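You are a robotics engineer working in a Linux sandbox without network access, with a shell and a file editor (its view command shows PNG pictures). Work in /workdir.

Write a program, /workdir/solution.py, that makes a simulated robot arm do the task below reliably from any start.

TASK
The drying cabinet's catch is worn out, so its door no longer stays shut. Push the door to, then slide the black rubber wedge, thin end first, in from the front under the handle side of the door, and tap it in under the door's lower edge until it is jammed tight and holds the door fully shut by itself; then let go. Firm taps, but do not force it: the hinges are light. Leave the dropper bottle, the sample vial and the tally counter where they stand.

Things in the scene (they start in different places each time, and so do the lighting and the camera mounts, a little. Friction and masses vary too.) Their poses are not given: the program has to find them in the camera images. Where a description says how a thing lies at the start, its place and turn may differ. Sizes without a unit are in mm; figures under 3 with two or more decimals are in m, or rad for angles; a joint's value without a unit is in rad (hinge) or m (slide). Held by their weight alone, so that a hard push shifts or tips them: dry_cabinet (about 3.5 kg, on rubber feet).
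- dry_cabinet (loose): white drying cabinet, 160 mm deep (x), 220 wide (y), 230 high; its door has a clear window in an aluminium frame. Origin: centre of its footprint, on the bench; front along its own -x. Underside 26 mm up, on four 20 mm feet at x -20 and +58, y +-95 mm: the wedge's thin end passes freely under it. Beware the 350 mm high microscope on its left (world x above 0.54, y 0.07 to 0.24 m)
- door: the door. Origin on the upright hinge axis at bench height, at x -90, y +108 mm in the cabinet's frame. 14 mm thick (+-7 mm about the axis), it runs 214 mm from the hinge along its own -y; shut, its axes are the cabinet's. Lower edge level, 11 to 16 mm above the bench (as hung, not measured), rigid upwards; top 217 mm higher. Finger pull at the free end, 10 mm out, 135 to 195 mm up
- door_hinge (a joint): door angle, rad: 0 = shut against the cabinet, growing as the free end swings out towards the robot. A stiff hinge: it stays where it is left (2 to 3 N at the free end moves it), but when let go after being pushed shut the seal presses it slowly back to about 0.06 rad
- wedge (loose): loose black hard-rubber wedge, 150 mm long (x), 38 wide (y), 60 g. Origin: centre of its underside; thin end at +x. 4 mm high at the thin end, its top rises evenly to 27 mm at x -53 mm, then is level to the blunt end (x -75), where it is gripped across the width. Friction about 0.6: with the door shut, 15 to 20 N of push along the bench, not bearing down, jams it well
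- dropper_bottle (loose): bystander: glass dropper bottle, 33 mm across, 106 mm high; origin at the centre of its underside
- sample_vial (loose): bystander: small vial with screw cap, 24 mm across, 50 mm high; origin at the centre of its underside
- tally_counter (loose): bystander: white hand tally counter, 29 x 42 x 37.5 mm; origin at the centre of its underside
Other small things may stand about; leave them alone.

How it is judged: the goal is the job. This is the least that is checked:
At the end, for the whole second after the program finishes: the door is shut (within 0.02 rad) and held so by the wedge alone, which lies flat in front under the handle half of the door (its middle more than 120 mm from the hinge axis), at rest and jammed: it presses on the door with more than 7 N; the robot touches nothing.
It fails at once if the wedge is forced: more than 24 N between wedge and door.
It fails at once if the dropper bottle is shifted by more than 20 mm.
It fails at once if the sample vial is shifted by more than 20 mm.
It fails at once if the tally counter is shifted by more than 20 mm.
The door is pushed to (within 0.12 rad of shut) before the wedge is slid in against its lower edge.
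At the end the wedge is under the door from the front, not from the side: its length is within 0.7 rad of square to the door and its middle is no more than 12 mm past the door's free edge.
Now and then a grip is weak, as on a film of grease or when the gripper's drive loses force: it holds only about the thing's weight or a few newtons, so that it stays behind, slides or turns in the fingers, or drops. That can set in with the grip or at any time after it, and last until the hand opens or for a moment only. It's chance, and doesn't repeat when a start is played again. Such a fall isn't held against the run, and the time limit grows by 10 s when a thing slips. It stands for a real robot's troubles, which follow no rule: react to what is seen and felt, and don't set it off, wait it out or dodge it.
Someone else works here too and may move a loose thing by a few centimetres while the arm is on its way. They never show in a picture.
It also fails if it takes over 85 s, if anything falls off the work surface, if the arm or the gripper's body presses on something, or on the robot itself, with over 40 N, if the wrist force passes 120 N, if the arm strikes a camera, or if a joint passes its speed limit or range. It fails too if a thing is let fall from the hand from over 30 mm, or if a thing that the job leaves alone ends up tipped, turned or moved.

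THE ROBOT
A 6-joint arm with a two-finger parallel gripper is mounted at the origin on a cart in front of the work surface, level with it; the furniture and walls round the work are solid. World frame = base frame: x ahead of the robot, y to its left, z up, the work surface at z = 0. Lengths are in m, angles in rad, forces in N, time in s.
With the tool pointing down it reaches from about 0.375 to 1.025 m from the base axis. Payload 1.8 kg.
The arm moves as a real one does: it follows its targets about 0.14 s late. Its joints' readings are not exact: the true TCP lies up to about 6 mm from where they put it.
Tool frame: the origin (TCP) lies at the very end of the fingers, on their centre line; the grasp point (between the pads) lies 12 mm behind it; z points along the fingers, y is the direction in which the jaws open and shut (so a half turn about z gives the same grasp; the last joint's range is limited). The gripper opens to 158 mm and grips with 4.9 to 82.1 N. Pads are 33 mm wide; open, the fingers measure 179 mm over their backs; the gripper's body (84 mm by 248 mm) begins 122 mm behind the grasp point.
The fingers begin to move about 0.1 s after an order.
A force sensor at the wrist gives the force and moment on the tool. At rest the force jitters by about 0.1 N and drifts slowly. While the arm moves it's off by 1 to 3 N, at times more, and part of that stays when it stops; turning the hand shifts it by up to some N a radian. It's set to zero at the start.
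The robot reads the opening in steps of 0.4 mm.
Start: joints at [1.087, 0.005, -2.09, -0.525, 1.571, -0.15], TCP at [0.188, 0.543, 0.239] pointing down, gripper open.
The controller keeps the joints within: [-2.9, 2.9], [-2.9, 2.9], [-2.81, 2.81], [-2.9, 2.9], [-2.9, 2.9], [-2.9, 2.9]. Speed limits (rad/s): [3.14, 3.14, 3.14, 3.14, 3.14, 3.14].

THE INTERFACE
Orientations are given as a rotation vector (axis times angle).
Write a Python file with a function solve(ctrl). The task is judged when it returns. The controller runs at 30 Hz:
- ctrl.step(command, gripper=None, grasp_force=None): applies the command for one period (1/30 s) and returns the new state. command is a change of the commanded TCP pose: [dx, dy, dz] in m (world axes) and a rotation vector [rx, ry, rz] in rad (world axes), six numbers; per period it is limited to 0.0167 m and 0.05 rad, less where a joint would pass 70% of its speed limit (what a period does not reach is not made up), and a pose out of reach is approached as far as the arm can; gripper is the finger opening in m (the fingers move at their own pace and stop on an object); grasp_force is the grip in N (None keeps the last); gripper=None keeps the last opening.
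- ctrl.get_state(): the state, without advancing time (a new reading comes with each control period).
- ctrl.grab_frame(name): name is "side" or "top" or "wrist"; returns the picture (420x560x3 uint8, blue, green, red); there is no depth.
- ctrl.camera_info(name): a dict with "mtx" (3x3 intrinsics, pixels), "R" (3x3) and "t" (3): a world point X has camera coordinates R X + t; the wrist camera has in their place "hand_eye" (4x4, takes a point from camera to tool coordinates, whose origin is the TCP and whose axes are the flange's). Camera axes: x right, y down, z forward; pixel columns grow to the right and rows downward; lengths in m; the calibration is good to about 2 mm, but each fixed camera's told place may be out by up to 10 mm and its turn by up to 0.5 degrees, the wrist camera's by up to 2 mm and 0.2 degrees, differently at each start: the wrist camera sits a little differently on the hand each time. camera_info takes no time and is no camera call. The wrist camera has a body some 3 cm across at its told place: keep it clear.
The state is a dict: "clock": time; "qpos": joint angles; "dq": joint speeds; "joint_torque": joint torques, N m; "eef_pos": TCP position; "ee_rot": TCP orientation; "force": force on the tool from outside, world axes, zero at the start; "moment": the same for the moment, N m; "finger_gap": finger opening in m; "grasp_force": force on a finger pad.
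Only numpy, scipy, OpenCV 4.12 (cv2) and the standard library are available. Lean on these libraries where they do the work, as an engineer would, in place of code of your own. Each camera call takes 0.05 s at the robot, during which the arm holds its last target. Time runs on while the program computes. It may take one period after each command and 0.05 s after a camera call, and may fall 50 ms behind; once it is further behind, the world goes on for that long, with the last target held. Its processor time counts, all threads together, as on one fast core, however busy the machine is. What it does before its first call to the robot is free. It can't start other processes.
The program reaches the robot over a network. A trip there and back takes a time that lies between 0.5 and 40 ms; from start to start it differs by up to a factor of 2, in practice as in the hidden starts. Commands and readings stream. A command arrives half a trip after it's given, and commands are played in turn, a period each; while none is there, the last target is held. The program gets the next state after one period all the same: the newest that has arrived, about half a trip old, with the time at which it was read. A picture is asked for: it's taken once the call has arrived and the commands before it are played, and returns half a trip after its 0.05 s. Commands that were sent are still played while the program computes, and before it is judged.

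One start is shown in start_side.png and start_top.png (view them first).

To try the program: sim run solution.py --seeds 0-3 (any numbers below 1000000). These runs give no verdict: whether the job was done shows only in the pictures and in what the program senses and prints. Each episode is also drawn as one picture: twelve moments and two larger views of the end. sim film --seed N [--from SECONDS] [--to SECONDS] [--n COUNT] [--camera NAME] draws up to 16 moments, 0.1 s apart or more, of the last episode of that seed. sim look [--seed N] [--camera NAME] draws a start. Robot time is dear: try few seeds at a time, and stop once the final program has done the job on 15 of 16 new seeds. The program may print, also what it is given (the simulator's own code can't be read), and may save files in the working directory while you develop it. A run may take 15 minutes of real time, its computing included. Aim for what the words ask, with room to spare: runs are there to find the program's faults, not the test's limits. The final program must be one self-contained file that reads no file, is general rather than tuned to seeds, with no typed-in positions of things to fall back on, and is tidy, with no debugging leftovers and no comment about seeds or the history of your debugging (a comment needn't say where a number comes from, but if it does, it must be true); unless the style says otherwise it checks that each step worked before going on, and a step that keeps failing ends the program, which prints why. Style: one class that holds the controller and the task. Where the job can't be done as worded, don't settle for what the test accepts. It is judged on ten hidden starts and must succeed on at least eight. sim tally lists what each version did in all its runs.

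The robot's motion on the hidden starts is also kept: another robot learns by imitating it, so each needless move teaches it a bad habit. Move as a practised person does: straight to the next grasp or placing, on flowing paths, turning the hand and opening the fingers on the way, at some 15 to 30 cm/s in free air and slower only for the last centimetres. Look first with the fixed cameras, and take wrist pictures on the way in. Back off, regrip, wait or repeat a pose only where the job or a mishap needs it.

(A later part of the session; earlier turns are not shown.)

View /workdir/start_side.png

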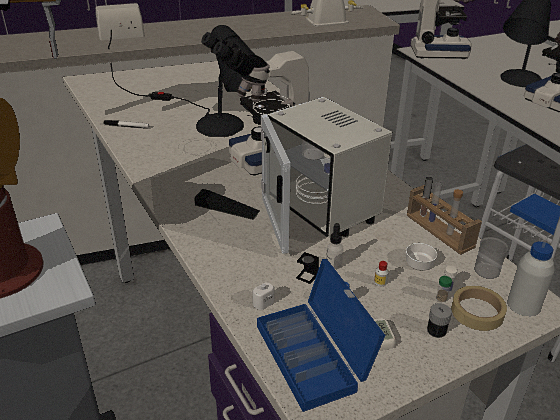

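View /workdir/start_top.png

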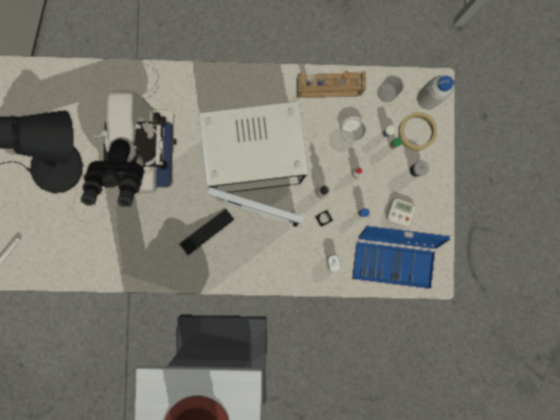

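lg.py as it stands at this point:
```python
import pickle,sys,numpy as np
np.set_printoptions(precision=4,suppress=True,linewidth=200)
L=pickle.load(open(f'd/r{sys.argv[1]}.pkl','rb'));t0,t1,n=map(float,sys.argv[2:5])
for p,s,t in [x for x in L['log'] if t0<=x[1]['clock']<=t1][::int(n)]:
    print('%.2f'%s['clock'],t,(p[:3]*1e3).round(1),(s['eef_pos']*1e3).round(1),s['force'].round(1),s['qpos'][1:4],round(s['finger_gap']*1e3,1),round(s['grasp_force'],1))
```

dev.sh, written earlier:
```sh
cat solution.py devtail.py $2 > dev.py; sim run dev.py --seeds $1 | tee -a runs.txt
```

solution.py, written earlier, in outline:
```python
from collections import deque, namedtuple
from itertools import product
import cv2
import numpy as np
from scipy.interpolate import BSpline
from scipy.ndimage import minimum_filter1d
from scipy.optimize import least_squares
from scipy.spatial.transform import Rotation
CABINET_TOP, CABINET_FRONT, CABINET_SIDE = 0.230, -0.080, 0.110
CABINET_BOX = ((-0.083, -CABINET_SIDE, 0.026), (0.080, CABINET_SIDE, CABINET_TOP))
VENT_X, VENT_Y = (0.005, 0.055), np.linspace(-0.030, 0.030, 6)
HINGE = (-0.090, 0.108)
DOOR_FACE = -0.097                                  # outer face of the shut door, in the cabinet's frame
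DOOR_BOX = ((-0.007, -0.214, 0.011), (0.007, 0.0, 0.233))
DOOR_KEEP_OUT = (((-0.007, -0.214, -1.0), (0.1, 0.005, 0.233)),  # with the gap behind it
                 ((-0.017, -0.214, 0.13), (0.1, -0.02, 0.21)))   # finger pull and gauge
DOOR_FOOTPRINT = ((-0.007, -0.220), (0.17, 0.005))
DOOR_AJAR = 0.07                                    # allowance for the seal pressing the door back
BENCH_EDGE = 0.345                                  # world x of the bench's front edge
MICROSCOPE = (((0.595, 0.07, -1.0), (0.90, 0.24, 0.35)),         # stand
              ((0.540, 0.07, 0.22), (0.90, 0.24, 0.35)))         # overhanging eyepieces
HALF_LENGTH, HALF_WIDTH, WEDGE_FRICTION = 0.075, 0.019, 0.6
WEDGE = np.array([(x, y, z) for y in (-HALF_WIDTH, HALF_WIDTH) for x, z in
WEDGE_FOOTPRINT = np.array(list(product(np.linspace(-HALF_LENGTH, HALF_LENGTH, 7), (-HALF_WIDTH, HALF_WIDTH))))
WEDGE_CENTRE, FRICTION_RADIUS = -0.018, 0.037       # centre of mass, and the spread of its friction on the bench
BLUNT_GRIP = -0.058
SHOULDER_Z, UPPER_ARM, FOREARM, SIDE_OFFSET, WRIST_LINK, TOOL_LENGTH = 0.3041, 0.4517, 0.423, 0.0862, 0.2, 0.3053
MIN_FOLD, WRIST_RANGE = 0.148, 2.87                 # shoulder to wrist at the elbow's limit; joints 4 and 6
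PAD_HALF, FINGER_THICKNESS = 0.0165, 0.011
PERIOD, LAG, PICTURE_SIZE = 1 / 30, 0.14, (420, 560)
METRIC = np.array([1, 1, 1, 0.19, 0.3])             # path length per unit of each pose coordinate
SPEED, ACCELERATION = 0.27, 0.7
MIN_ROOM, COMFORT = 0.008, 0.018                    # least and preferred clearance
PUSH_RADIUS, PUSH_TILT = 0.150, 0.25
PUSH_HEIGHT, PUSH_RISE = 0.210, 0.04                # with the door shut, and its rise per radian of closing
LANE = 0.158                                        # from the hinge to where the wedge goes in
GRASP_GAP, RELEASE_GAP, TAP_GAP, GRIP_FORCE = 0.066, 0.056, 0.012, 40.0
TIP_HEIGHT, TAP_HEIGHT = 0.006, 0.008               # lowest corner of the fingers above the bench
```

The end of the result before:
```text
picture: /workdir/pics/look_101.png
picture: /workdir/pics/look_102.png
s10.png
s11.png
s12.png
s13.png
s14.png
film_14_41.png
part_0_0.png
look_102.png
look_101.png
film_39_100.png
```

```bash
cd /workdir && python3 - <<'E'
import cv2,numpy as np
T=[cv2.imread('pics/look_101.png')]+[cv2.imread(f'L/t{k}.png') for k in (18,35,44)]
S=[cv2.imread('pics/look_102.png')]+[cv2.imread(f'L/s{k}.png') for k in (18,35,44)]
f=lambda im,a:cv2.resize(im[a[0]:a[1],a[2]:a[3]],None,fx=2,fy=2,interpolation=cv2.INTER_CUBIC)
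cv2.imwrite('pics/T.png',np.vstack([np.hstack([f(t,(100,320,130,330)) for t in T]),np.hstack([f(t,(60,280,150,350)) for t in S])]))
E
```

View /workdir/pics/T.png

View /workdir/pics/film_14_41.png

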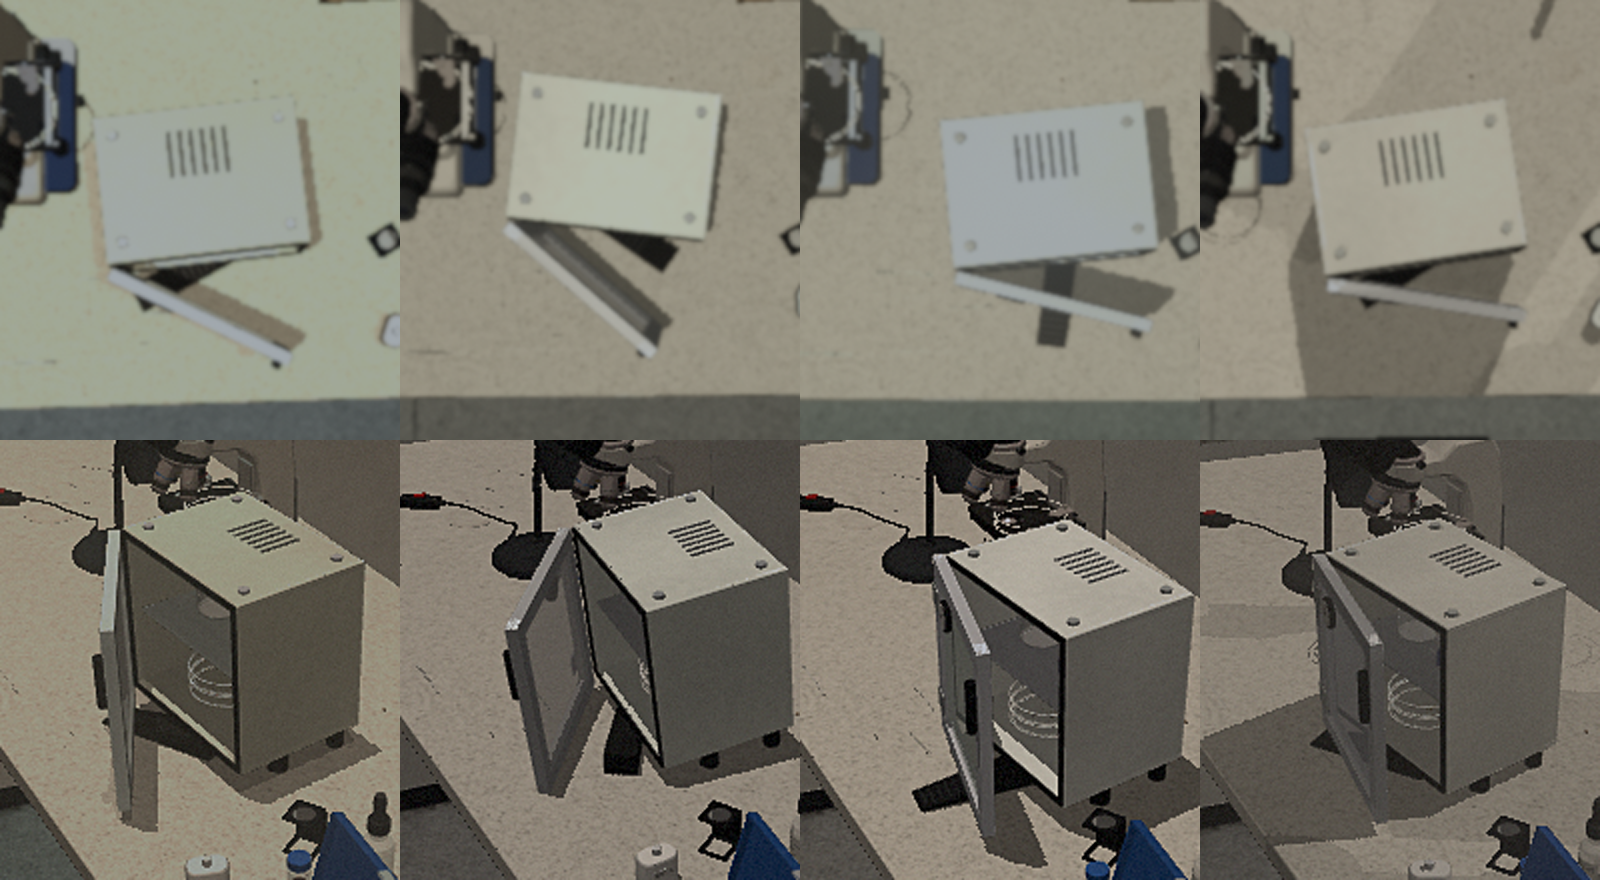

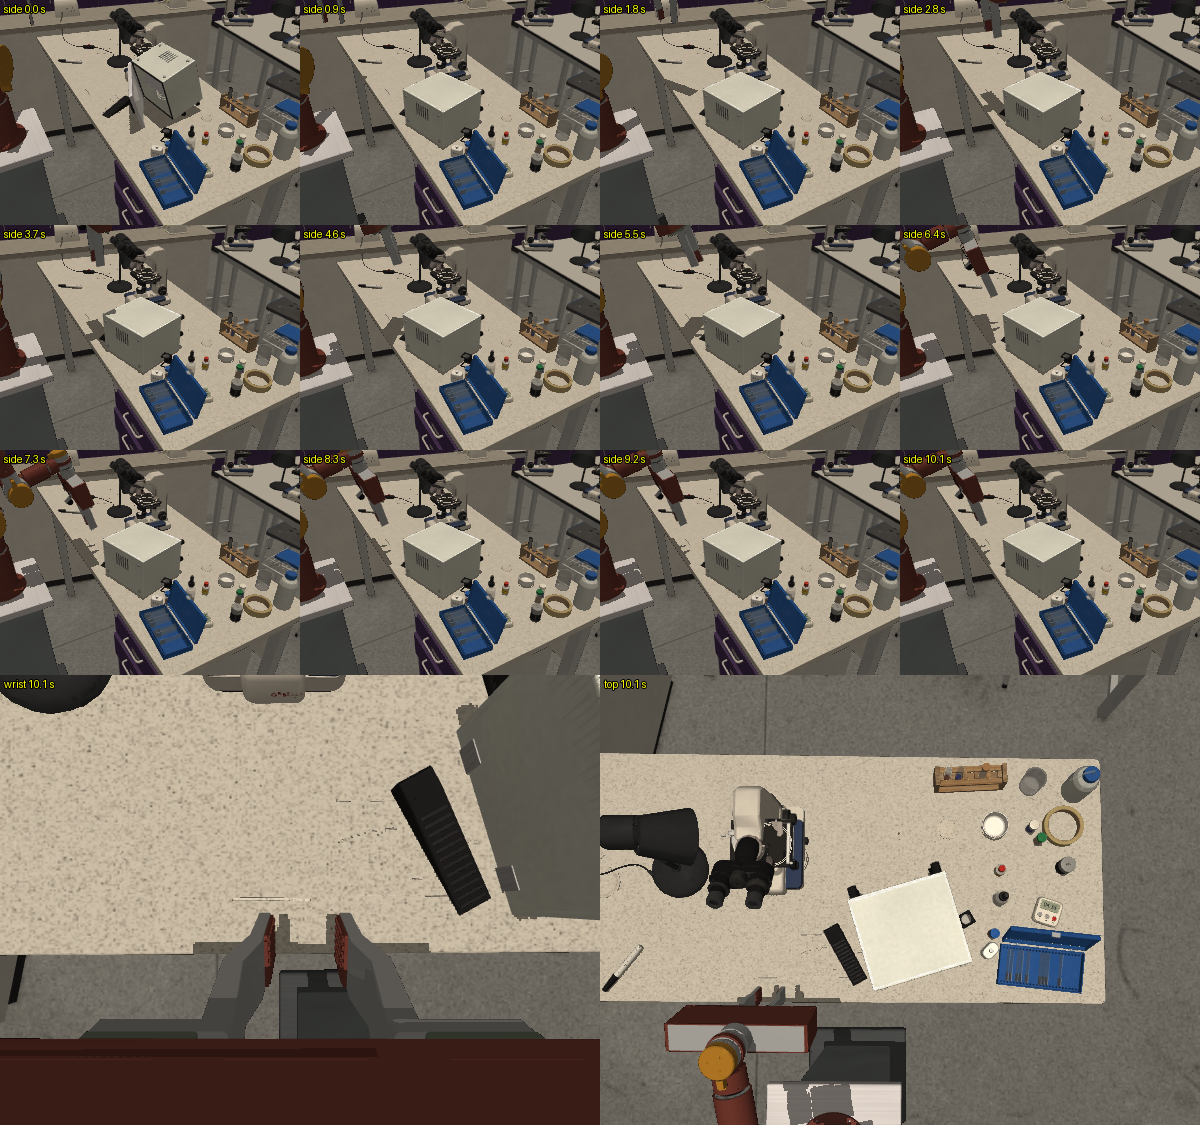

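```bash
cd /workdir && cat > slip.py <<'E'

_st2=DoorWedger.step
_S={'n':0,'done':False}
def step2(self,p,trim=True):
    if _L.get('tag')=='carry' and not _S['done']:
        _S['n']+=1
        mode=int(abs(self.ctrl.camera_info('top')['t'][0])*1e8)%2
        if self.gap==RELEASE_GAP: _S['done']=True
        elif _S['n']>28:
            if _S['n']==29: print('INJECT',mode,self.state['clock'])
            self.gap=0.0395 if (mode or _S['n']<48) else 0.02
    _st2(self,p,trim)
DoorWedger.step=step2
E
sh dev.sh 108-110 slip.py | cut -c1-150; sh dev.sh 18,35 | cut -c1-150
```

```text
seed 108: ran (17.63 s, 0.17 s of it while the program computed)
  peaks (forces smoothed over 0.04 s; joint_speed as a share of its limit): {'wrist_N': 25.5, 'joint_speed': 0.46}; upsets: ['wedge was moved 27 mm at
  printed:
     0.00- 0.10 survey (array([ 0.709, -0.078, -0.045]), 0.33, array([0.424, 0.161, 2.199]))
     1.87- 1.93 watch_cabinet False
     3.99- 4.04 measure_door (array([ 0.696, -0.076, -0.05 ]), np.float64(0.15799999999999986))
     4.74- 4.79 measure_door (array([ 0.696, -0.076, -0.045]), np.float64(0.03799999999999995))
     4.79- 4.84 see_wedge side True [ 0.39   0.14  -1.005] tcp [ 0.577 -0.112  0.209 -0.05   0.25 ]
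     6.58- 6.62 see_wedge wrist True [ 0.392  0.14  -1.014] tcp [ 0.37   0.148  0.113 -0.887  0.122]
     7.03- 7.08 see_wedge wrist True [ 0.393  0.138 -1.012] tcp [ 0.361  0.188  0.048 -1.012  0.1  ]
     4.84- 7.74 reach_down True
     7.84- 7.90 watch_cabinet False
    INJECT 0 8.7333
    10.17-10.22 see_wedge wrist True [ 0.525 -0.118 -0.007] tcp [ 0.473 -0.115  0.01  -0.05   0.1  ]
     7.74-10.22 carry [-0.058  0.     0.1    0.022 -0.32 ]
         tap [ 0.01   0.    10.634 -2.409 10.634 10.713  0.002]
         tap [ 0.013 -0.    13.143 -0.784 12.517 15.489  0.003]
         tap [ 0.015 -0.001 15.573  2.678 13.394 17.113  0.004]
    12.58-14.58 tap True
    10.22-14.58 tap_wedge_home True
    16.28-16.33 measure_door (array([ 0.7  , -0.076, -0.029]), np.float64(0.0009999999999999818))
    DONE 16.3333
    id 937634
seed 109: ran (19.25 s, 0.06 s of it while the program computed)
  peaks (forces smoothed over 0.04 s; joint_speed as a share of its limit): {'wrist_N': 20.85, 'joint_speed': 0.49}
  printed:
     0.00- 0.10 survey (array([ 0.705, -0.081,  0.115]), 0.27, array([ 0.429, -0.002,  1.1  ]))
     1.86- 1.91 watch_cabinet False
     3.91- 3.96 measure_door (array([ 0.705, -0.074,  0.109]), np.float64(0.009999999999999974))
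     4.83- 4.88 measure_door (array([ 0.705, -0.073,  0.11 ]), np.float64(0.015714285714285684))
     4.88- 4.93 see_wedge side True [ 0.43   0.009 -1.981] tcp [ 0.593 -0.128  0.209  0.109  0.25 ]
     6.80- 6.85 see_wedge wrist True [ 0.425  0.007 -1.999] tcp [ 0.45   0.014  0.108 -1.758  0.022]
     7.22- 7.27 see_wedge wrist True [ 0.425  0.006 -1.987] tcp [ 0.439  0.034  0.051 -1.991  0.001]
     4.93- 7.97 reach_down True
     8.07- 8.12 watch_cabinet False
    INJECT 1 8.95
    10.95-11.00 see_wedge wrist True [ 0.5   -0.152  0.076] tcp [ 0.485 -0.148  0.007  0.109  0.   ]
     7.97-11.00 carry [-0.03   0.     0.    -0.025  0.08 ]
         tap [ 0.01   0.    11.255 -2.677 11.255 11.351  0.002]
         tap [ 0.013 -0.    13.443  1.59  11.924 16.835  0.004]
         tap [ 0.016 -0.001 15.601  3.159 12.996 19.912  0.005]
    14.20-16.20 tap True
    11.00-16.20 tap_wedge_home True
    17.90-17.95 measure_door (array([ 0.711, -0.073,  0.139]), np.float64(-0.0020000000000000157))
    DONE 17.95
    id 363597
seed 110: ran (19.28 s, 0.18 s of it while the program computed)
  peaks (forces smoothed over 0.04 s; joint_speed as a share of its limit): {'wrist_N': 47.48, 'joint_speed': 0.52}
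  printed:
     0.00- 0.10 survey (array([ 0.671, -0.103, -0.001]), 0.33, array([0.485, 0.067, 2.042]))
     1.85- 1.90 watch_cabinet False
     3.97- 4.03 measure_door (array([ 0.675, -0.093, -0.002]), np.float64(0.25599999999999973))
     4.96- 5.01 measure_door (array([ 0.675, -0.092, -0.002]), np.float64(0.039999999999999945))
     5.01- 5.06 see_wedge side True [ 0.493  0.075 -1.178] tcp [ 0.557 -0.134  0.209 -0.002  0.25 ]
     6.54- 6.59 see_wedge side True [ 0.493  0.075 -1.178] tcp [ 0.502  0.105  0.123 -0.008  0.55 ]
     6.96- 7.01 see_wedge wrist True [ 0.489  0.079 -1.181] tcp [ 0.518  0.144  0.06  -0.002  0.599]
     5.06- 7.71 reach_down True
     9.04- 9.09 see_wedge wrist True [ 0.473  0.077 -0.294] tcp [ 0.442  0.123  0.011 -0.002  0.323]
     7.71- 9.09 swing_wedge [-0.055  0.8   -0.002  0.6  ]
     9.82- 9.88 see_wedge wrist True [ 0.471  0.076 -0.279] tcp [ 0.429  0.108  0.103 -0.159  0.203]
    10.34-10.39 see_wedge wrist True [ 0.474  0.077 -0.273] tcp [ 0.416  0.092  0.052 -0.281  0.101]
     9.09-11.09 reach_down True
    11.19-11.25 watch_cabinet False
    INJECT 1 12.0833
    13.65-13.70 see_wedge wrist True [ 0.523 -0.139  0.044] tcp [ 0.466 -0.143  0.009 -0.002  0.1  ]
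    11.09-13.70 carry [-0.058  0.     0.1    0.022 -0.32 ]
         tap [ 0.01   0.     6.324  6.169  2.478 14.838  0.007]
         tap [ 0.013  0.     5.213  4.401  2.298 15.588  0.011]
    15.47-16.87 tap False
    17.73-17.78 see_wedge wrist False [ 0.554 -0.138  0.044] tcp [ 0.458 -0.142  0.07   0.044  0.12 ]
    17.78-17.83 see_wedge side False [ 0.554 -0.138  0.044] tcp [ 0.458 -0.142  0.07   0.044  0.12 ]
    17.83-17.88 see_wedge wrist False [ 0.554 -0.138  0.044] tcp [ 0.458 -0.142  0.07   0.044  0.12 ]
    17.88-17.93 see_wedge side False [ 0.554 -0.138  0.044] tcp [ 0.458 -0.142  0.07   0.044  0.12 ]
    STOPPED lost sight of the wedge
    id 387433
seed 108 drawn, picture: /workdir/pics/film_42_108.png
seed 109 drawn, picture: /workdir/pics/film_42_109.png
seed 110 drawn, picture: /workdir/pics/film_42_110.png
3 run
seed 18: ran (1.46 s, 0.06 s of it while the program computed)
  peaks (forces smoothed over 0.04 s; joint_speed as a share of its limit): {'wrist_N': 0.73, 'joint_speed': 0.0}
  printed:
    STOPPED no wedge in view in front of the door; it may be trapped behind it
    id 944182
seed 35: ran (1.4 s)
  peaks (forces smoothed over 0.04 s; joint_speed as a share of its limit): {'wrist_N': 0.73, 'joint_speed': 0.0}
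  printed:
    STOPPED no wedge in view in front of the door; it may be trapped behind it
    id 018792
2 run
```

```bash
cd /workdir && python3 lg.py 387433 13.6 17.4 1 | cut -c1-110; sim film --seed 110 --from 13.6 --to 17.0 --n 12 --camera wrist
```

View /workdir/pics/film_42_110.png

```text
13.62 carry [ 466.5 -142.8    9.1] [ 468.  -142.7    8.6] [-3.6 -0.3 -0.7] [ 0.4366 -2.5578 -1.5103] 54.2 0.0
13.65 carry [ 466.5 -142.8    9.1] [ 467.9 -142.8    8.6] [-3.6 -0.7 -0.6] [ 0.4366 -2.5577 -1.5103] 55.3 0.0
13.73 tap_wedge_home [ 465.7 -142.8    9.2] [ 468.  -143.     8.6] [-3.5 -0.7 -0.4] [ 0.4365 -2.5576 -1.5104] 
13.77 tap_wedge_home [ 464.2 -142.8    9.2] [ 467.9 -143.     8.6] [-3.5 -0.7 -0.4] [ 0.4365 -2.5577 -1.5103] 
13.80 tap_wedge_home [ 462.  -142.9    9.2] [ 467.8 -143.     8.6] [-3.4 -0.9 -0.6] [ 0.4365 -2.5578 -1.5103] 
13.83 tap_wedge_home [ 459.  -143.     9.3] [ 467.9 -143.     8.6] [-2.4 -0.9 -0.2] [ 0.4365 -2.5579 -1.5106] 
13.87 tap_wedge_home [ 455.2 -143.     9.4] [ 467.1 -142.6    8.4] [-1.3 -1.3  0.3] [ 0.4363 -2.5596 -1.5114] 
13.90 tap_wedge_home [ 451.1 -143.1    9.5] [ 465.  -141.7    7.9] [-1.8 -0.3  0.3] [ 0.4363 -2.5646 -1.5155] 
13.93 tap_wedge_home [ 447.5 -143.2    9.5] [ 461.5 -141.2    7.3] [-3.  -0.1 -0.3] [ 0.4359 -2.5724 -1.5219] 
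13.97 tap_wedge_home [ 444.1 -143.3    9.6] [ 457.5 -141.2    7.1] [-3.6 -0.8  0.5] [ 0.4348 -2.5818 -1.5302] 
14.00 tap_wedge_home [ 441.1 -143.3    9.7] [ 453.7 -141.2    7.2] [-3.8 -1.1 -0.4] [ 0.4333 -2.5917 -1.5398] 
14.03 tap_wedge_home [ 438.4 -143.4    9.7] [ 450.1 -141.1    7.5] [-2.  -0.1 -1.3] [ 0.4317 -2.6015 -1.5495] 
14.07 tap_wedge_home [ 435.9 -143.4    9.8] [ 446.6 -141.2    7.8] [-2.9 -0.4 -0.4] [ 0.4301 -2.611  -1.5589] 
14.10 tap_wedge_home [ 433.6 -143.5    9.8] [ 443.2 -141.6    8.2] [-3.4 -0.9 -0.5] [ 0.4287 -2.6199 -1.5677] 
14.13 tap_wedge_home [ 431.6 -143.5    9.9] [ 440.2 -142.     8.5] [-3.7 -1.1 -1.3] [ 0.4274 -2.6279 -1.576 ] 
14.17 tap_wedge_home [ 429.7 -143.6    9.9] [ 437.5 -142.4    8.9] [-3.2 -0.9 -1.2] [ 0.4262 -2.6352 -1.5837] 
14.20 tap_wedge_home [ 428.  -143.6    9.9] [ 435.1 -142.9    9.3] [-3.6 -1.1 -0.7] [ 0.4252 -2.6418 -1.5909] 
14.23 tap_wedge_home [ 426.5 -143.6   10. ] [ 432.9 -143.3    9.7] [-2.9 -0.4 -0.8] [ 0.4243 -2.6477 -1.5974] 
14.27 tap_wedge_home [ 425.5 -143.7   10. ] [ 430.9 -143.7   10. ] [-3.3 -1.2 -0.6] [ 0.4237 -2.6532 -1.6034] 
14.30 tap_wedge_home [ 425.5 -143.7   10. ] [ 429.1 -144.1   10.2] [-3.4 -1.5 -0.2] [ 0.4231 -2.6581 -1.6088] 
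14.33 tap_wedge_home [ 425.5 -143.7   10. ] [ 427.4 -144.3   10.4] [-3.7 -1.6 -0.4] [ 0.4227 -2.6623 -1.6133] 
14.37 tap_wedge_home [ 425.5 -143.7   10. ] [ 426.1 -144.5   10.4] [-4.5 -1.2 -0.5] [ 0.4225 -2.6654 -1.6164] 
14.40 tap_wedge_home [ 425.5 -143.7   10. ] [ 425.4 -144.5   10.4] [-4.4 -1.  -0.8] [ 0.4224 -2.6673 -1.6184] 
14.43 tap_wedge_home [ 425.5 -143.7   10. ] [ 425.1 -144.6   10.6] [-3.6 -0.8 -0.5] [ 0.4223 -2.6684 -1.6199] 
14.47 tap_wedge_home [ 425.5 -143.7   10. ] [ 425.  -144.7   10.7] [-2.7 -1.3 -0.4] [ 0.4223 -2.6689 -1.621 ] 
14.50 tap_wedge_home [ 425.5 -143.7   10. ] [ 425.  -144.8   10.8] [-3.1 -1.  -0.7] [ 0.4223 -2.6691 -1.6215] 
14.53 tap_wedge_home [ 425.5 -143.7   10. ] [ 425.  -144.8   10.8] [-3.1 -1.  -0.9] [ 0.4224 -2.6693 -1.6218] 
14.57 tap_wedge_home [ 425.5 -143.7   10. ] [ 424.9 -144.7   10.8] [-3.2 -0.9 -0.9] [ 0.4224 -2.6694 -1.6218] 
14.60 tap_wedge_home [ 426.3 -143.6   10. ] [ 425.  -144.7   10.8] [-3.1 -0.9 -0.9] [ 0.4223 -2.6694 -1.6218] 
14.63 tap_wedge_home [ 427.9 -143.6   10. ] [ 425.  -144.7   10.8] [-3.1 -0.8 -0.9] [ 0.4224 -2.6694 -1.6218] 
14.67 tap_wedge_home [ 429.9 -143.5   10. ] [ 425.  -144.7   10.8] [-3.1 -0.8 -1. ] [ 0.4224 -2.6694 -1.6218] 
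14.70 tap_wedge_home [ 431.8 -143.4   10. ] [ 425.  -144.7   10.8] [-3.3 -0.8 -0.9] [ 0.4223 -2.6694 -1.6218] 
14.73 tap_wedge_home [ 433.5 -143.3   10. ] [ 425.1 -144.8   10.8] [-4.5 -0.7 -1.2] [ 0.4224 -2.6691 -1.6216] 
14.77 tap_wedge_home [ 435.1 -143.2   10. ] [ 426.1 -144.9   11. ] [-5.2 -1.1 -1.8] [ 0.4226 -2.6671 -1.6208] 
14.80 tap_wedge_home [ 436.5 -143.2   10. ] [ 428.3 -144.9   11.4] [-3.7 -0.5 -2. ] [ 0.4225 -2.663  -1.618 ] 
14.83 tap_wedge_home [ 437.9 -143.1   10. ] [ 430.9 -145.3   12. ] [-3.5 -0.7 -1.2] [ 0.4223 -2.6582 -1.6148] 
14.87 tap_wedge_home [ 439.1 -143.1   10. ] [ 433.2 -145.4   12.4] [-3.2 -1.6 -1.4] [ 0.4224 -2.6532 -1.6109] 
14.90 tap_wedge_home [ 440.3 -143.    10. ] [ 435.3 -145.3   12.5] [-3.6 -1.2 -1. ] [ 0.4228 -2.6486 -1.607 ] 
14.93 tap_wedge_home [ 441.3 -143.    10. ] [ 437.3 -144.9   12.4] [-3.2 -0.8 -1.3] [ 0.4236 -2.6443 -1.6032] 
14.97 tap_wedge_home [ 442.3 -142.9   10. ] [ 438.9 -144.4   12. ] [-3.2 -0.5 -1.4] [ 0.4248 -2.6403 -1.5994] 
15.00 tap_wedge_home [ 443.3 -142.9   10. ] [ 440.2 -143.9   11.6] [-3.6 -0.7 -1.3] [ 0.426  -2.6367 -1.5959] 
15.03 tap_wedge_home [ 444.3 -142.8   10. ] [ 441.3 -143.5   11.1] [-3.8 -0.9 -1.3] [ 0.4273 -2.6334 -1.5927] 
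15.07 tap_wedge_home [ 445.3 -142.8   10. ] [ 442.4 -143.1   10.7] [-4.2 -1.2 -0.8] [ 0.4286 -2.6304 -1.5899] 
15.10 tap_wedge_home [ 446.3 -142.8   10. ] [ 442.9 -143.3   10.5] [-13.6   1.6  14.2] [ 0.4292 -2.6285 -1.588
15.13 tap_wedge_home [ 446.9 -142.7   10.4] [ 443.3 -143.4   10.5] [-17.2   1.7  19.3] [ 0.4293 -2.6271 -1.587
15.17 tap_wedge_home [ 447.5 -142.7   10.8] [ 443.8 -143.6   10.5] [-20.2   2.4  24.4] [ 0.4297 -2.6256 -1.586
15.20 tap_wedge_home [ 448.1 -142.7   11.2] [ 444.3 -143.7   10.5] [-19.9   1.4  22.9] [ 0.4296 -2.6239 -1.584
15.23 tap_wedge_home [ 448.7 -142.6   11.6] [ 445.  -143.8   10.5] [-19.1   1.4  22.9] [ 0.4296 -2.6219 -1.582
15.27 tap_wedge_home [ 449.3 -142.6   12. ] [ 445.6 -143.8   10.5] [-20.7   1.3  25.2] [ 0.4295 -2.6202 -1.579
15.30 tap_wedge_home [ 449.9 -142.6   12.4] [ 445.8 -143.9   10.4] [-24.4   2.1  30.9] [ 0.4292 -2.6191 -1.577
15.33 tap_wedge_home [ 450.5 -142.6   12.8] [ 445.8 -143.9   10.4] [-28.2   3.1  36.6] [ 0.4288 -2.6184 -1.576
15.37 tap_wedge_home [ 451.1 -142.5   13.2] [ 445.8 -143.9   10.4] [-29.8   3.2  39.2] [ 0.4281 -2.6178 -1.574
15.40 tap_wedge_home [ 451.7 -142.5   13.6] [ 445.8 -143.9   10.4] [-30.7   3.   38.8] [ 0.4271 -2.6169 -1.571
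15.43 tap_wedge_home [ 452.3 -142.5   14. ] [ 445.8 -143.9   10.4] [-31.1   2.9  38.9] [ 0.426  -2.616  -1.568
15.47 tap_wedge_home [ 452.9 -142.5   14.4] [ 445.8 -143.9   10.4] [-31.7   2.6  38.3] [ 0.4249 -2.6151 -1.564
15.50 tap [ 452.1 -142.5   13.9] [ 445.8 -143.9   10.4] [-32.1   2.7  37.5] [ 0.4237 -2.6142 -1.5615] 37.3 40.
15.53 tap [ 449.9 -142.6   12.5] [ 446.5 -143.6   10.5] [-17.2  -3.6  13.2] [ 0.4229 -2.6126 -1.5584] 37.3 40.
15.57 tap [ 446.8 -142.7   10.7] [ 450.5 -141.1   10.7] [ 0.2  1.7 -1. ] [ 0.4249 -2.6074 -1.5557] 37.3 40.0
15.60 tap [ 443.8 -142.9   10. ] [ 451.7 -140.9   11. ] [ 0.8 -0.2 -0.7] [ 0.4253 -2.6059 -1.5562] 37.3 40.0
15.63 tap [ 441.6 -143.    10. ] [ 450.3 -141.5   11. ] [-4.8 -1.6  0.9] [ 0.4245 -2.6083 -1.5575] 37.3 40.0
15.67 tap [ 440.8 -143.    10. ] [ 449.9 -141.5   10.6] [-4.3 -0.9  5.4] [ 0.4273 -2.6099 -1.5633] 37.3 40.0
15.70 tap [ 441.5 -143.    10. ] [ 449.6 -141.3   10.6] [-0.8 -1.2  0.1] [ 0.4289 -2.6125 -1.5694] 37.3 40.0
15.73 tap [ 443.6 -142.9   10. ] [ 448.3 -141.2   10.6] [-2.3 -1.1  2.4] [ 0.4297 -2.6166 -1.5758] 37.3 40.0
15.77 tap [ 446.6 -142.7   10.5] [ 447.5 -140.9   10.6] [-2.1 -0.9  2.9] [ 0.4301 -2.6193 -1.5798] 37.3 40.0
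15.80 tap [ 449.9 -142.6   12.8] [ 447.5 -140.8   10.5] [-3.7 -0.1  7.5] [ 0.4306 -2.6197 -1.5812] 37.3 40.0
15.83 tap [ 452.9 -142.5   14.9] [ 447.5 -140.8   10.5] [-3.3 -0.5  5.4] [ 0.4305 -2.6196 -1.5807] 37.3 40.0
15.87 tap [ 455.  -142.4   16.3] [ 447.5 -140.8   10.5] [-9.8  1.9 16. ] [ 0.4302 -2.6193 -1.5797] 37.3 40.0
15.90 tap [ 455.8 -142.3   16.8] [ 447.5 -140.8   10.5] [-15.2   3.8  19.9] [ 0.4278 -2.6172 -1.5726] 37.3 40.
15.93 tap [ 455.8 -142.3   16.8] [ 447.5 -140.8   10.5] [-18.1   3.   18.5] [ 0.4242 -2.6143 -1.5622] 37.3 40.
15.97 tap [ 455.8 -142.3   16.8] [ 448.9 -140.2   10.7] [-6.5 -2.4 -1.3] [ 0.4217 -2.6099 -1.5525] 37.3 40.0
16.00 tap [ 455.8 -142.3   16.8] [ 451.4 -139.9   11.3] [-0.9 -0.3 -1.4] [ 0.4204 -2.605  -1.5465] 37.3 40.0
16.03 tap [ 455.8 -142.3   16.8] [ 452.3 -140.7   12.1] [-3.  -1.6 -0.7] [ 0.4183 -2.6027 -1.5431] 37.3 40.0
16.07 tap [ 455.3 -142.4   16.2] [ 452.9 -140.8   12.5] [-3.2 -1.6 -0.7] [ 0.417  -2.6014 -1.5407] 37.3 40.0
16.10 tap [ 454.2 -142.4   14.6] [ 453.3 -140.7   12.6] [-2.8 -1.  -1.6] [ 0.4165 -2.6003 -1.5387] 37.3 40.0
16.13 tap [ 452.5 -142.5   12.4] [ 453.5 -140.7   12.8] [-2.9 -0.4 -0.7] [ 0.4162 -2.6001 -1.5385] 37.3 40.0
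16.17 tap [ 450.6 -142.6   10. ] [ 453.4 -140.7   12.7] [-3.1 -0.7 -0.7] [ 0.4163 -2.6002 -1.5385] 37.3 40.0
16.20 tap [ 449.  -142.6   10. ] [ 453.3 -140.9   12.4] [-3.6 -1.4 -0.9] [ 0.4176 -2.6003 -1.5401] 37.3 40.0
16.23 tap [ 447.8 -142.7   10. ] [ 454.1 -140.9   12.2] [-1.9 -1.1  0. ] [ 0.4216 -2.6004 -1.5471] 37.3 40.0
16.27 tap [ 447.4 -142.7   10. ] [ 454.3 -141.1   11.6] [-1.7 -1.4 -1. ] [ 0.4261 -2.6013 -1.5548] 37.3 40.0
16.30 tap [ 448.3 -142.7   10. ] [ 453.3 -141.2   11. ] [-3.4 -1.5 -0.8] [ 0.4289 -2.604  -1.5611] 37.3 40.0
16.33 tap [ 450.8 -142.6   10. ] [ 452.3 -140.7   10.6] [-3.  -0.9  1.7] [ 0.4307 -2.607  -1.5664] 37.3 40.0
16.37 tap [ 454.4 -142.4   11.4] [ 452.2 -140.6   10.5] [-4.6 -0.4  4.1] [ 0.4316 -2.608  -1.5693] 37.3 40.0
16.40 tap [ 458.4 -142.2   14.2] [ 452.2 -140.6   10.5] [-6.7  0.4  8.7] [ 0.432  -2.6081 -1.5703] 37.3 40.0
16.43 tap [ 462.  -142.1   16.7] [ 452.2 -140.6   10.5] [-9.1  1.3 10.2] [ 0.4318 -2.6079 -1.5697] 37.3 40.0
16.47 tap [ 464.5 -142.    18.4] [ 452.3 -140.7   10.4] [-18.9   4.   24.9] [ 0.4308 -2.6067 -1.566 ] 37.3 40.
16.50 tap [ 465.4 -141.9   19. ] [ 452.3 -140.7   10.5] [-16.4   1.2  13. ] [ 0.427  -2.6033 -1.5547] 37.3 40.
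16.53 tap [ 465.4 -141.9   19. ] [ 455.3 -139.4   10.9] [-4.5 -0.  -2.1] [ 0.424  -2.5959 -1.541 ] 37.3 40.0
16.57 tap [ 465.4 -141.9   19. ] [ 458.8 -139.7   12.4] [-0.9 -0.1 -1.5] [ 0.4207 -2.5884 -1.5314] 37.3 40.0
16.60 tap [ 465.4 -141.9   19. ] [ 461.  -141.    14.3] [-3.8 -2.3  0.5] [ 0.4164 -2.5842 -1.5258] 37.3 40.0
16.63 tap [ 465.4 -141.9   19. ] [ 462.8 -141.3   15.4] [-2.7 -1.5  0.5] [ 0.4141 -2.5808 -1.5217] 37.3 40.0
16.67 tap [ 465.  -141.9   18.3] [ 463.4 -141.1   15.6] [-1.8 -1.4 -0.8] [ 0.4129 -2.5789 -1.5179] 37.3 40.0
16.70 tap [ 464.  -142.    16.2] [ 463.3 -140.9   15.6] [-3.3 -1.  -1.1] [ 0.4119 -2.5785 -1.5153] 37.3 40.0
16.73 tap [ 462.5 -142.    13.2] [ 463.4 -140.8   15.7] [-3.5 -1.1 -0.3] [ 0.4119 -2.5783 -1.515 ] 37.3 40.0
16.77 tap [ 460.8 -142.1   10. ] [ 463.5 -140.6   15.5] [-2.9 -0.6 -0.7] [ 0.4124 -2.5782 -1.5151] 37.3 40.0
16.80 tap [ 459.3 -142.2   10. ] [ 463.6 -140.9   15.1] [-4.  -1.   0.1] [ 0.4148 -2.5783 -1.5186] 37.3 40.0
16.83 tap [ 458.3 -142.2   10. ] [ 464.5 -140.9   14.2] [-2.6  0.4 -0.1] [ 0.4212 -2.5781 -1.5274] 37.3 40.0
16.87 tap [ 457.9 -142.2   10. ] [ 464.5 -141.2   12.8] [-1.8 -1.  -1.1] [ 0.4279 -2.5784 -1.5357] 37.3 40.0
16.90 back_off [ 457.9 -142.2   11.4] [ 463.3 -141.4   11.5] [-3.2 -2.8 -1.6] [ 0.4322 -2.5808 -1.5422] 37.3 4
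16.93 back_off [ 457.9 -142.2   13.5] [ 462.2 -140.3   10.6] [-2.8 -1.  -0.8] [ 0.4347 -2.5836 -1.5467] 37.3 4
16.97 back_off [ 457.9 -142.2   16.4] [ 461.8 -139.7   10.5] [-1.7 -0.3 -0.1] [ 0.4351 -2.5855 -1.5493] 37.3 4
17.00 back_off [ 457.9 -142.2   20.2] [ 460.9 -139.6   10.6] [-2.4 -0.6 -0.7] [ 0.4338 -2.5872 -1.5492] 37.3 4
17.03 back_off [ 457.9 -142.2   24.6] [ 459.7 -139.5   10.9] [-2.3 -0.2 -3.6] [ 0.4311 -2.5893 -1.5474] 37.3 4
17.07 back_off [ 457.9 -142.2   29.5] [ 458.3 -139.5   12.2] [-3.2 -0.7 -4.2] [ 0.4234 -2.5914 -1.5401] 37.3 4
17.10 back_off [ 457.9 -142.2   34. ] [ 457.6 -139.5   14.9] [-3.9 -1.5 -2.4] [ 0.411  -2.5929 -1.5285] 37.3 4
17.13 back_off [ 457.9 -142.2   38. ] [ 457.5 -139.4   18.5] [-2.4 -0.9 -3.5] [ 0.3958 -2.5933 -1.5137] 37.3 4
17.17 back_off [ 457.9 -142.2   41.7] [ 457.  -139.4   22.3] [-2.2 -0.3 -5.5] [ 0.3789 -2.5937 -1.4963] 37.3 4
17.20 back_off [ 457.9 -142.2   45. ] [ 456.3 -139.3   26.1] [-4.  -0.8 -6.3] [ 0.3615 -2.5945 -1.4786] 37.3 4
17.23 back_off [ 457.9 -142.2   48. ] [ 455.9 -139.2   30.1] [-3.8 -0.4 -5.3] [ 0.3443 -2.5948 -1.4614] 37.3 4
17.27 back_off [ 457.9 -142.2   50.7] [ 456.3 -139.    34.3] [-0.5 -1.4 -8.9] [ 0.3279 -2.5945 -1.4455] 37.3 4
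17.30 back_off [ 457.9 -142.2   53.2] [ 456.9 -138.7   38.3] [ 2.  -1.6 -9.1] [ 0.3127 -2.5938 -1.431 ] 37.3 4
17.33 back_off [ 457.9 -142.2   55.4] [ 456.6 -138.7   41.8] [-0.3 -0.9 -7.4] [ 0.2983 -2.594  -1.4172] 37.3 4
17.37 back_off [ 457.9 -142.2   57.4] [ 455.6 -138.5   44.6] [-0.9 -1.7 -9.5] [ 0.285  -2.5949 -1.4037] 37.3 4
17.40 back_off [ 457.9 -142.2   59.3] [ 454.8 -138.2   46.9] [  0.1  -2.3 -10.8] [ 0.2734 -2.5951 -1.3906] 37.
picture: /workdir/pics/part_3_110.png
```

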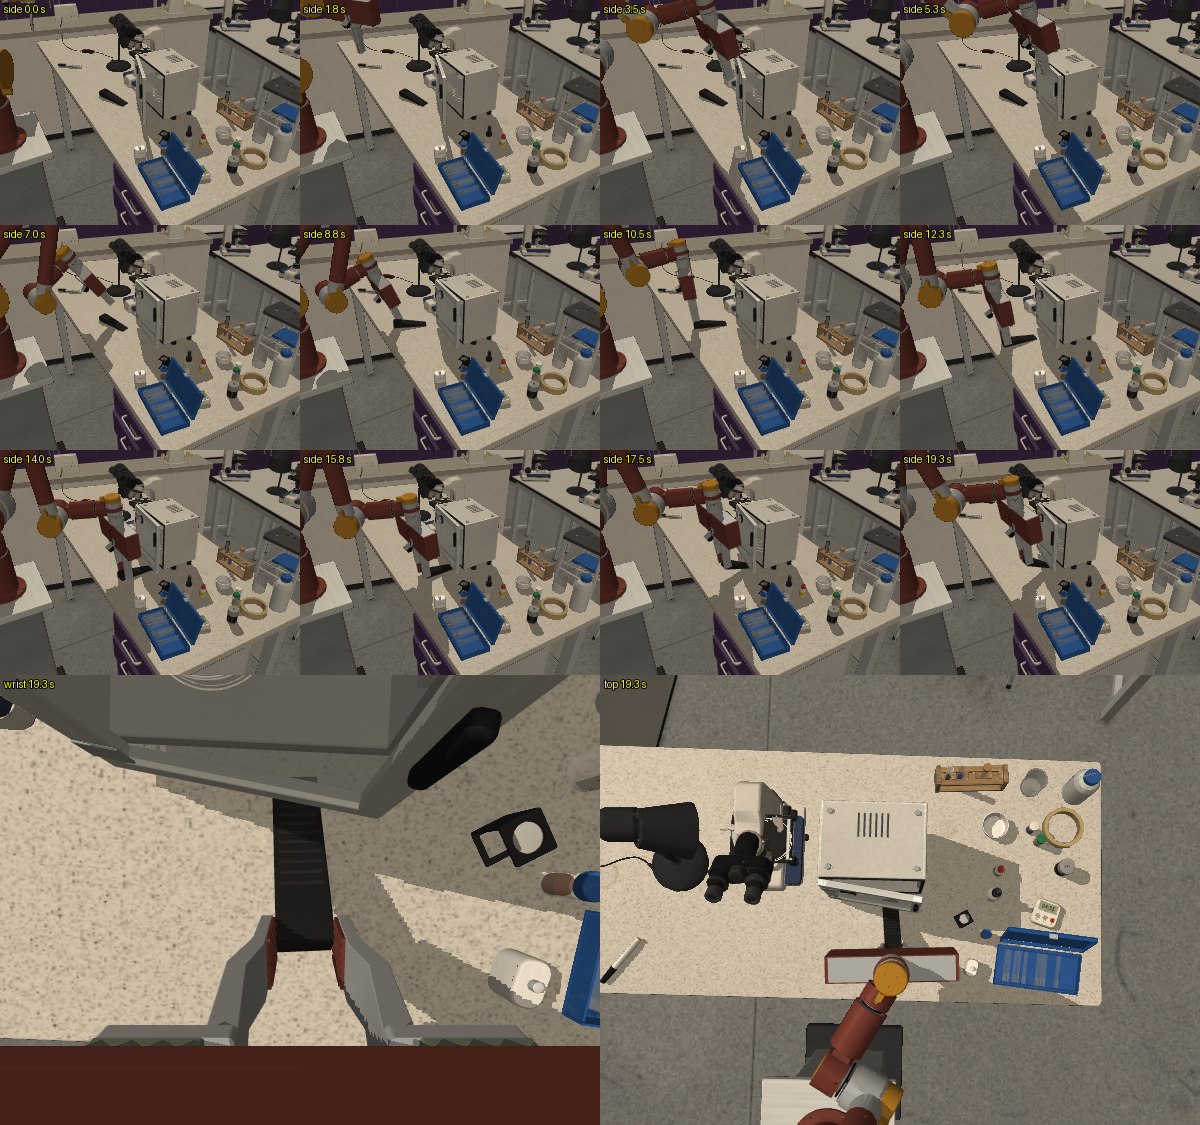

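View /workdir/pics/part_3_110.png

```bash
cd /workdir && python3 lg.py 387433 12.9 15.2 2 | awk '{print $1,$2,$(NF-1),$NF}' | tr '\n' ';'; sim film --seed 110 --from 13.3 --to 14.8 --n 16 --camera wrist
```

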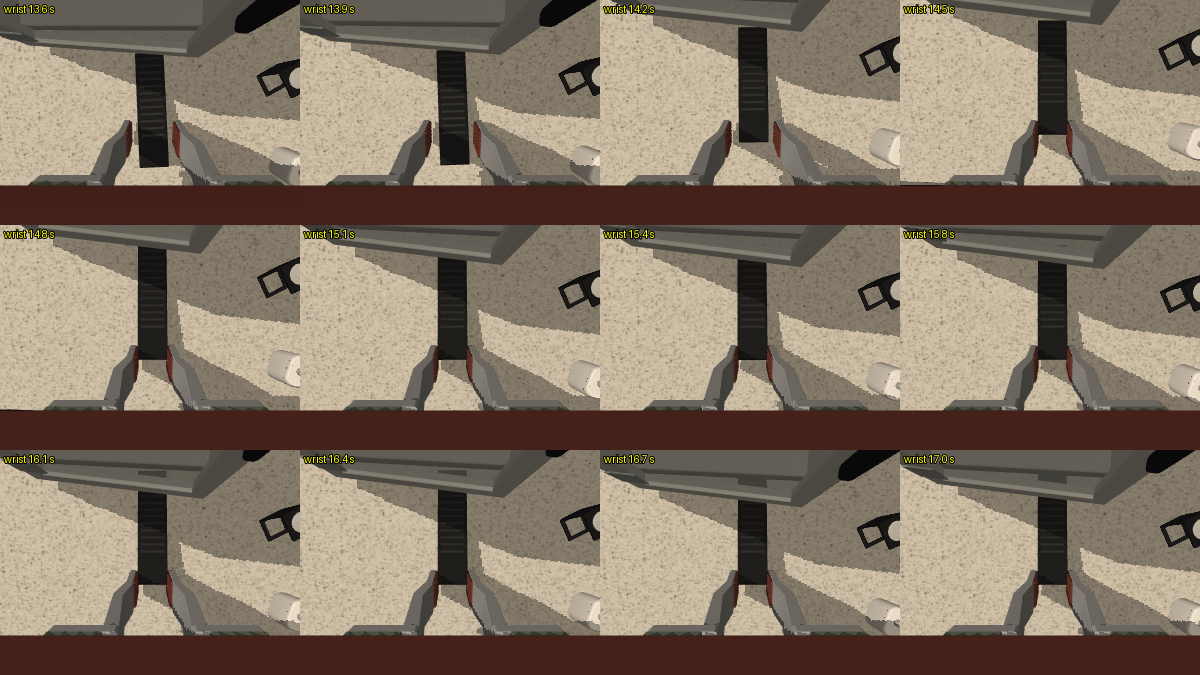

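```text
12.92 carry 39.5 0.5;12.98 carry 39.5 0.3;13.05 carry 39.5 0.2;13.12 carry 39.5 0.2;13.18 carry 39.5 0.2;13.25 carry 39.5 0.2;13.32 carry 39.5 0.1;13.38 carry 39.5 0.1;13.45 carry 39.5 0.1;13.52 carry 42.8 0.0;13.58 carry 52.3 0.0;13.65 carry 55.3 0.0;13.77 tap_wedge_home 56.0 0.0;13.83 tap_wedge_home 56.0 0.0;13.90 tap_wedge_home 56.0 0.0;13.97 tap_wedge_home 56.0 0.0;14.03 tap_wedge_home 56.0 0.0;14.10 tap_wedge_home 56.0 0.0;14.17 tap_wedge_home 56.0 0.0;14.23 tap_wedge_home 56.0 0.0;14.30 tap_wedge_home 56.0 0.0;14.37 tap_wedge_home 56.0 0.0;14.43 tap_wedge_home 45.8 0.0;14.50 tap_wedge_home 37.3 40.0;14.57 tap_wedge_home 37.3 40.0;14.63 tap_wedge_home 37.3 40.0;14.70 tap_wedge_home 37.3 40.0;14.77 tap_wedge_home 37.3 40.0;14.83 tap_wedge_home 37.3 40.0;14.90 tap_wedge_home 37.3 40.0;14.97 tap_wedge_home 37.3 40.0;15.03 tap_wedge_home 37.3 40.0;15.10 tap_wedge_home 37.3 40.1;15.17 tap_wedge_home 37.3 40.1;picture: /workdir/pics/part_4_110.png
```

```bash
cd /workdir && cat > rel.py <<'E'
import pickle,sys,numpy as np,cv2
import solution as S
out=[]
for rid in sys.argv[1:]:
    L=pickle.load(open(f'd/r{rid}.pkl','rb'))
    tc=[s['clock'] for p,s,t in L['log'] if t=='carry'][-1]
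    for i,w,c,r in L['ev']:
        n,t,v=L['fr'][i]
        if 0<t-tc<0.15:
            v=S.View(*v)
            g=cv2.cvtColor(v.grey,cv2.COLOR_GRAY2BGR);g[v.hand_mask>0,0]//=2
            g=cv2.resize(g,None,fx=2,fy=2,interpolation=cv2.INTER_CUBIC)
            P=S.project(v,S.to_world(w,S.WEDGE))*2+.5
            cv2.polylines(g,[cv2.convexHull(P.astype('i4'))],True,(0,0,255))
            out.append(g[100:760,400:740]);print(rid,w,v.centre)
cv2.imwrite('pics/F.png',np.hstack(out))
E
python3 rel.py 387433 937634 363597 540849 297257
```

View /workdir/pics/F.png

```text
387433 [ 0.52294901 -0.13939621  0.04375593] [ 0.52219435 -0.13882183  0.24289154]
937634 [ 0.5247261  -0.11818569 -0.00650736] [ 0.52689468 -0.11573534  0.24264186]
363597 [ 0.49990707 -0.15170017  0.07580841] [ 0.56191837 -0.13876232  0.23465384]
540849 [ 0.53974778 -0.14704558 -0.14169963] [ 0.53629796 -0.1425884   0.24345736]
297257 [ 0.42568771 -0.17066276 -0.06875257] [ 0.44499357 -0.16799347  0.23462335]
```

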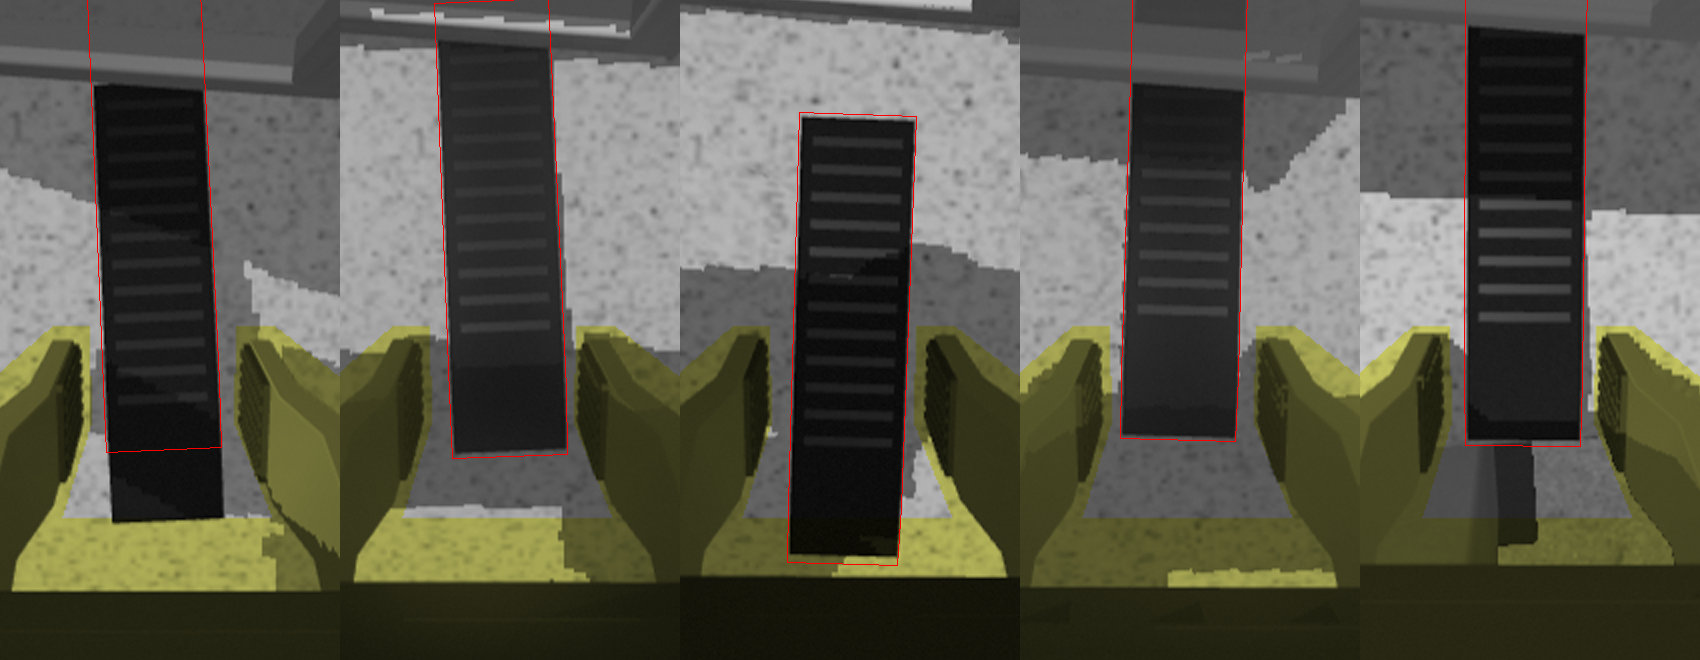

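```bash
cd /workdir && cat > t_end.py <<'E'
import pickle,sys,numpy as np,cv2,time
import solution as S
np.set_printoptions(precision=4,suppress=True)
for rid in sys.argv[1:]:
    L=pickle.load(open(f'd/r{rid}.pkl','rb'))
    tc=[s['clock'] for p,s,t in L['log'] if t=='carry'][-1]
    for i,w,c,r in L['ev']:
        n,t,v=L['fr'][i]
        if 0<t-tc<0.15:
            v=S.View(*v);v=v._replace(grey=v.grey.astype('f4'));R=(0.012,0.005,0.003)
            for d in (0,0.015,0.03,0.045,-0.02):
                w0=S.advanced(np.r_[w,0,0],w[2],d)[:3]
                a=S.fit_wedge(v,w0,R,c,0.07)
                b=S.fit_wedge(v,S.find_wedge(v,w0,0.05,w0[2]+np.arange(-.32,.33,.16),c,0.07)[0],R,c,0.07)
                print(rid,d,'direct',a[0]-w,'%.2f %.2f'%a[1:],'search',b[0]-w,'%.2f %.2f'%b[1:])
E
python3 t_end.py 387433 937634 363597 540849 297257
```

```text
387433 0 direct [-0.0141 -0.0006  0.0004] 0.78 0.89 search [-0.0358 -0.0016  0.0004] 0.82 0.98
387433 0.015 direct [ 0.0151  0.0007 -0.0001] 0.64 0.93 search [-0.0359 -0.0016  0.0003] 0.82 0.98
387433 0.03 direct [0.0238 0.0011 0.0007] 0.60 0.95 search [-0.0312 -0.0014 -0.0002] 0.77 1.00
387433 0.045 direct [0.0408 0.0018 0.0008] 0.48 0.94 search [-0.0169 -0.0008  0.0004] 0.82 0.89
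387433 -0.02 direct [-0.0311 -0.0014 -0.0001] 0.77 1.00 search [-0.0332 -0.0015  0.0001] 0.77 1.00
937634 0 direct [-0.      0.     -0.0001] 0.83 0.99 search [-0.0101  0.0001 -0.0003] 0.89 0.79
937634 0.015 direct [ 0.0003 -0.     -0.0004] 0.80 0.97 search [-0.0114  0.0001 -0.0005] 0.90 0.80
937634 0.03 direct [0.0006 0.     0.0001] 0.78 0.86 search [-0.0136  0.0001 -0.0006] 0.97 0.74
937634 0.045 direct [ 0.0411 -0.0002 -0.0004] 0.60 0.95 search [-0.0067  0.      0.0001] 0.85 0.84
937634 -0.02 direct [-0.0136  0.0001 -0.0004] 0.97 0.74 search [-0.0103  0.0001 -0.0001] 0.90 0.80
363597 0 direct [0.0004 0.     0.0002] 0.84 0.99 search [0.0004 0.     0.    ] 0.84 0.99
363597 0.015 direct [-0.0091 -0.0007  0.0002] 0.80 0.97 search [0.0004 0.     0.0001] 0.84 0.99
363597 0.03 direct [0.0255 0.0021 0.0003] 1.00 0.68 search [0.0004 0.     0.0002] 0.84 0.99
363597 0.045 direct [0.0424 0.0035 0.0005] 0.82 0.76 search [0.0004 0.     0.0002] 0.84 0.99
363597 -0.02 direct [-0.0186 -0.0015  0.0001] 0.75 0.96 search [0.0004 0.     0.0002] 0.84 0.99
540849 0 direct [ 0.  0. -0.] 0.70 0.98 search [-0.0264  0.0037  0.0005] 0.75 0.79
540849 0.015 direct [-0.  0.  0.] 0.70 0.98 search [-0.0311  0.0044 -0.0009] 0.80 0.75
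540849 0.03 direct [-0.     -0.      0.0001] 0.71 0.99 search [-0.0153  0.0021  0.0004] 0.79 0.75
540849 0.045 direct [ 0.0409 -0.0058 -0.0015] 0.47 0.93 search [0.     0.     0.0001] 0.70 0.98
540849 -0.02 direct [-0.0154  0.0022 -0.0002] 0.79 0.76 search [-0.0267  0.0037 -0.0004] 0.75 0.80
297257 0 direct [ 0. -0.  0.] 0.79 0.99 search [-0.0181  0.0012 -0.0002] 0.94 0.74
297257 0.015 direct [-0.      0.      0.0003] 0.79 0.99 search [-0.0294  0.0019 -0.    ] 0.89 0.78
297257 0.03 direct [-0.  0.  0.] 0.79 0.99 search [-0.0196  0.0013 -0.0002] 0.89 0.80
297257 0.045 direct [ 0.0408 -0.0027  0.0017] 0.54 0.94 search [-0.0101  0.0007 -0.0002] 0.84 0.83
297257 -0.02 direct [-0.0122  0.0008 -0.    ] 0.84 0.82 search [-0.0281  0.0019 -0.    ] 0.89 0.84
```

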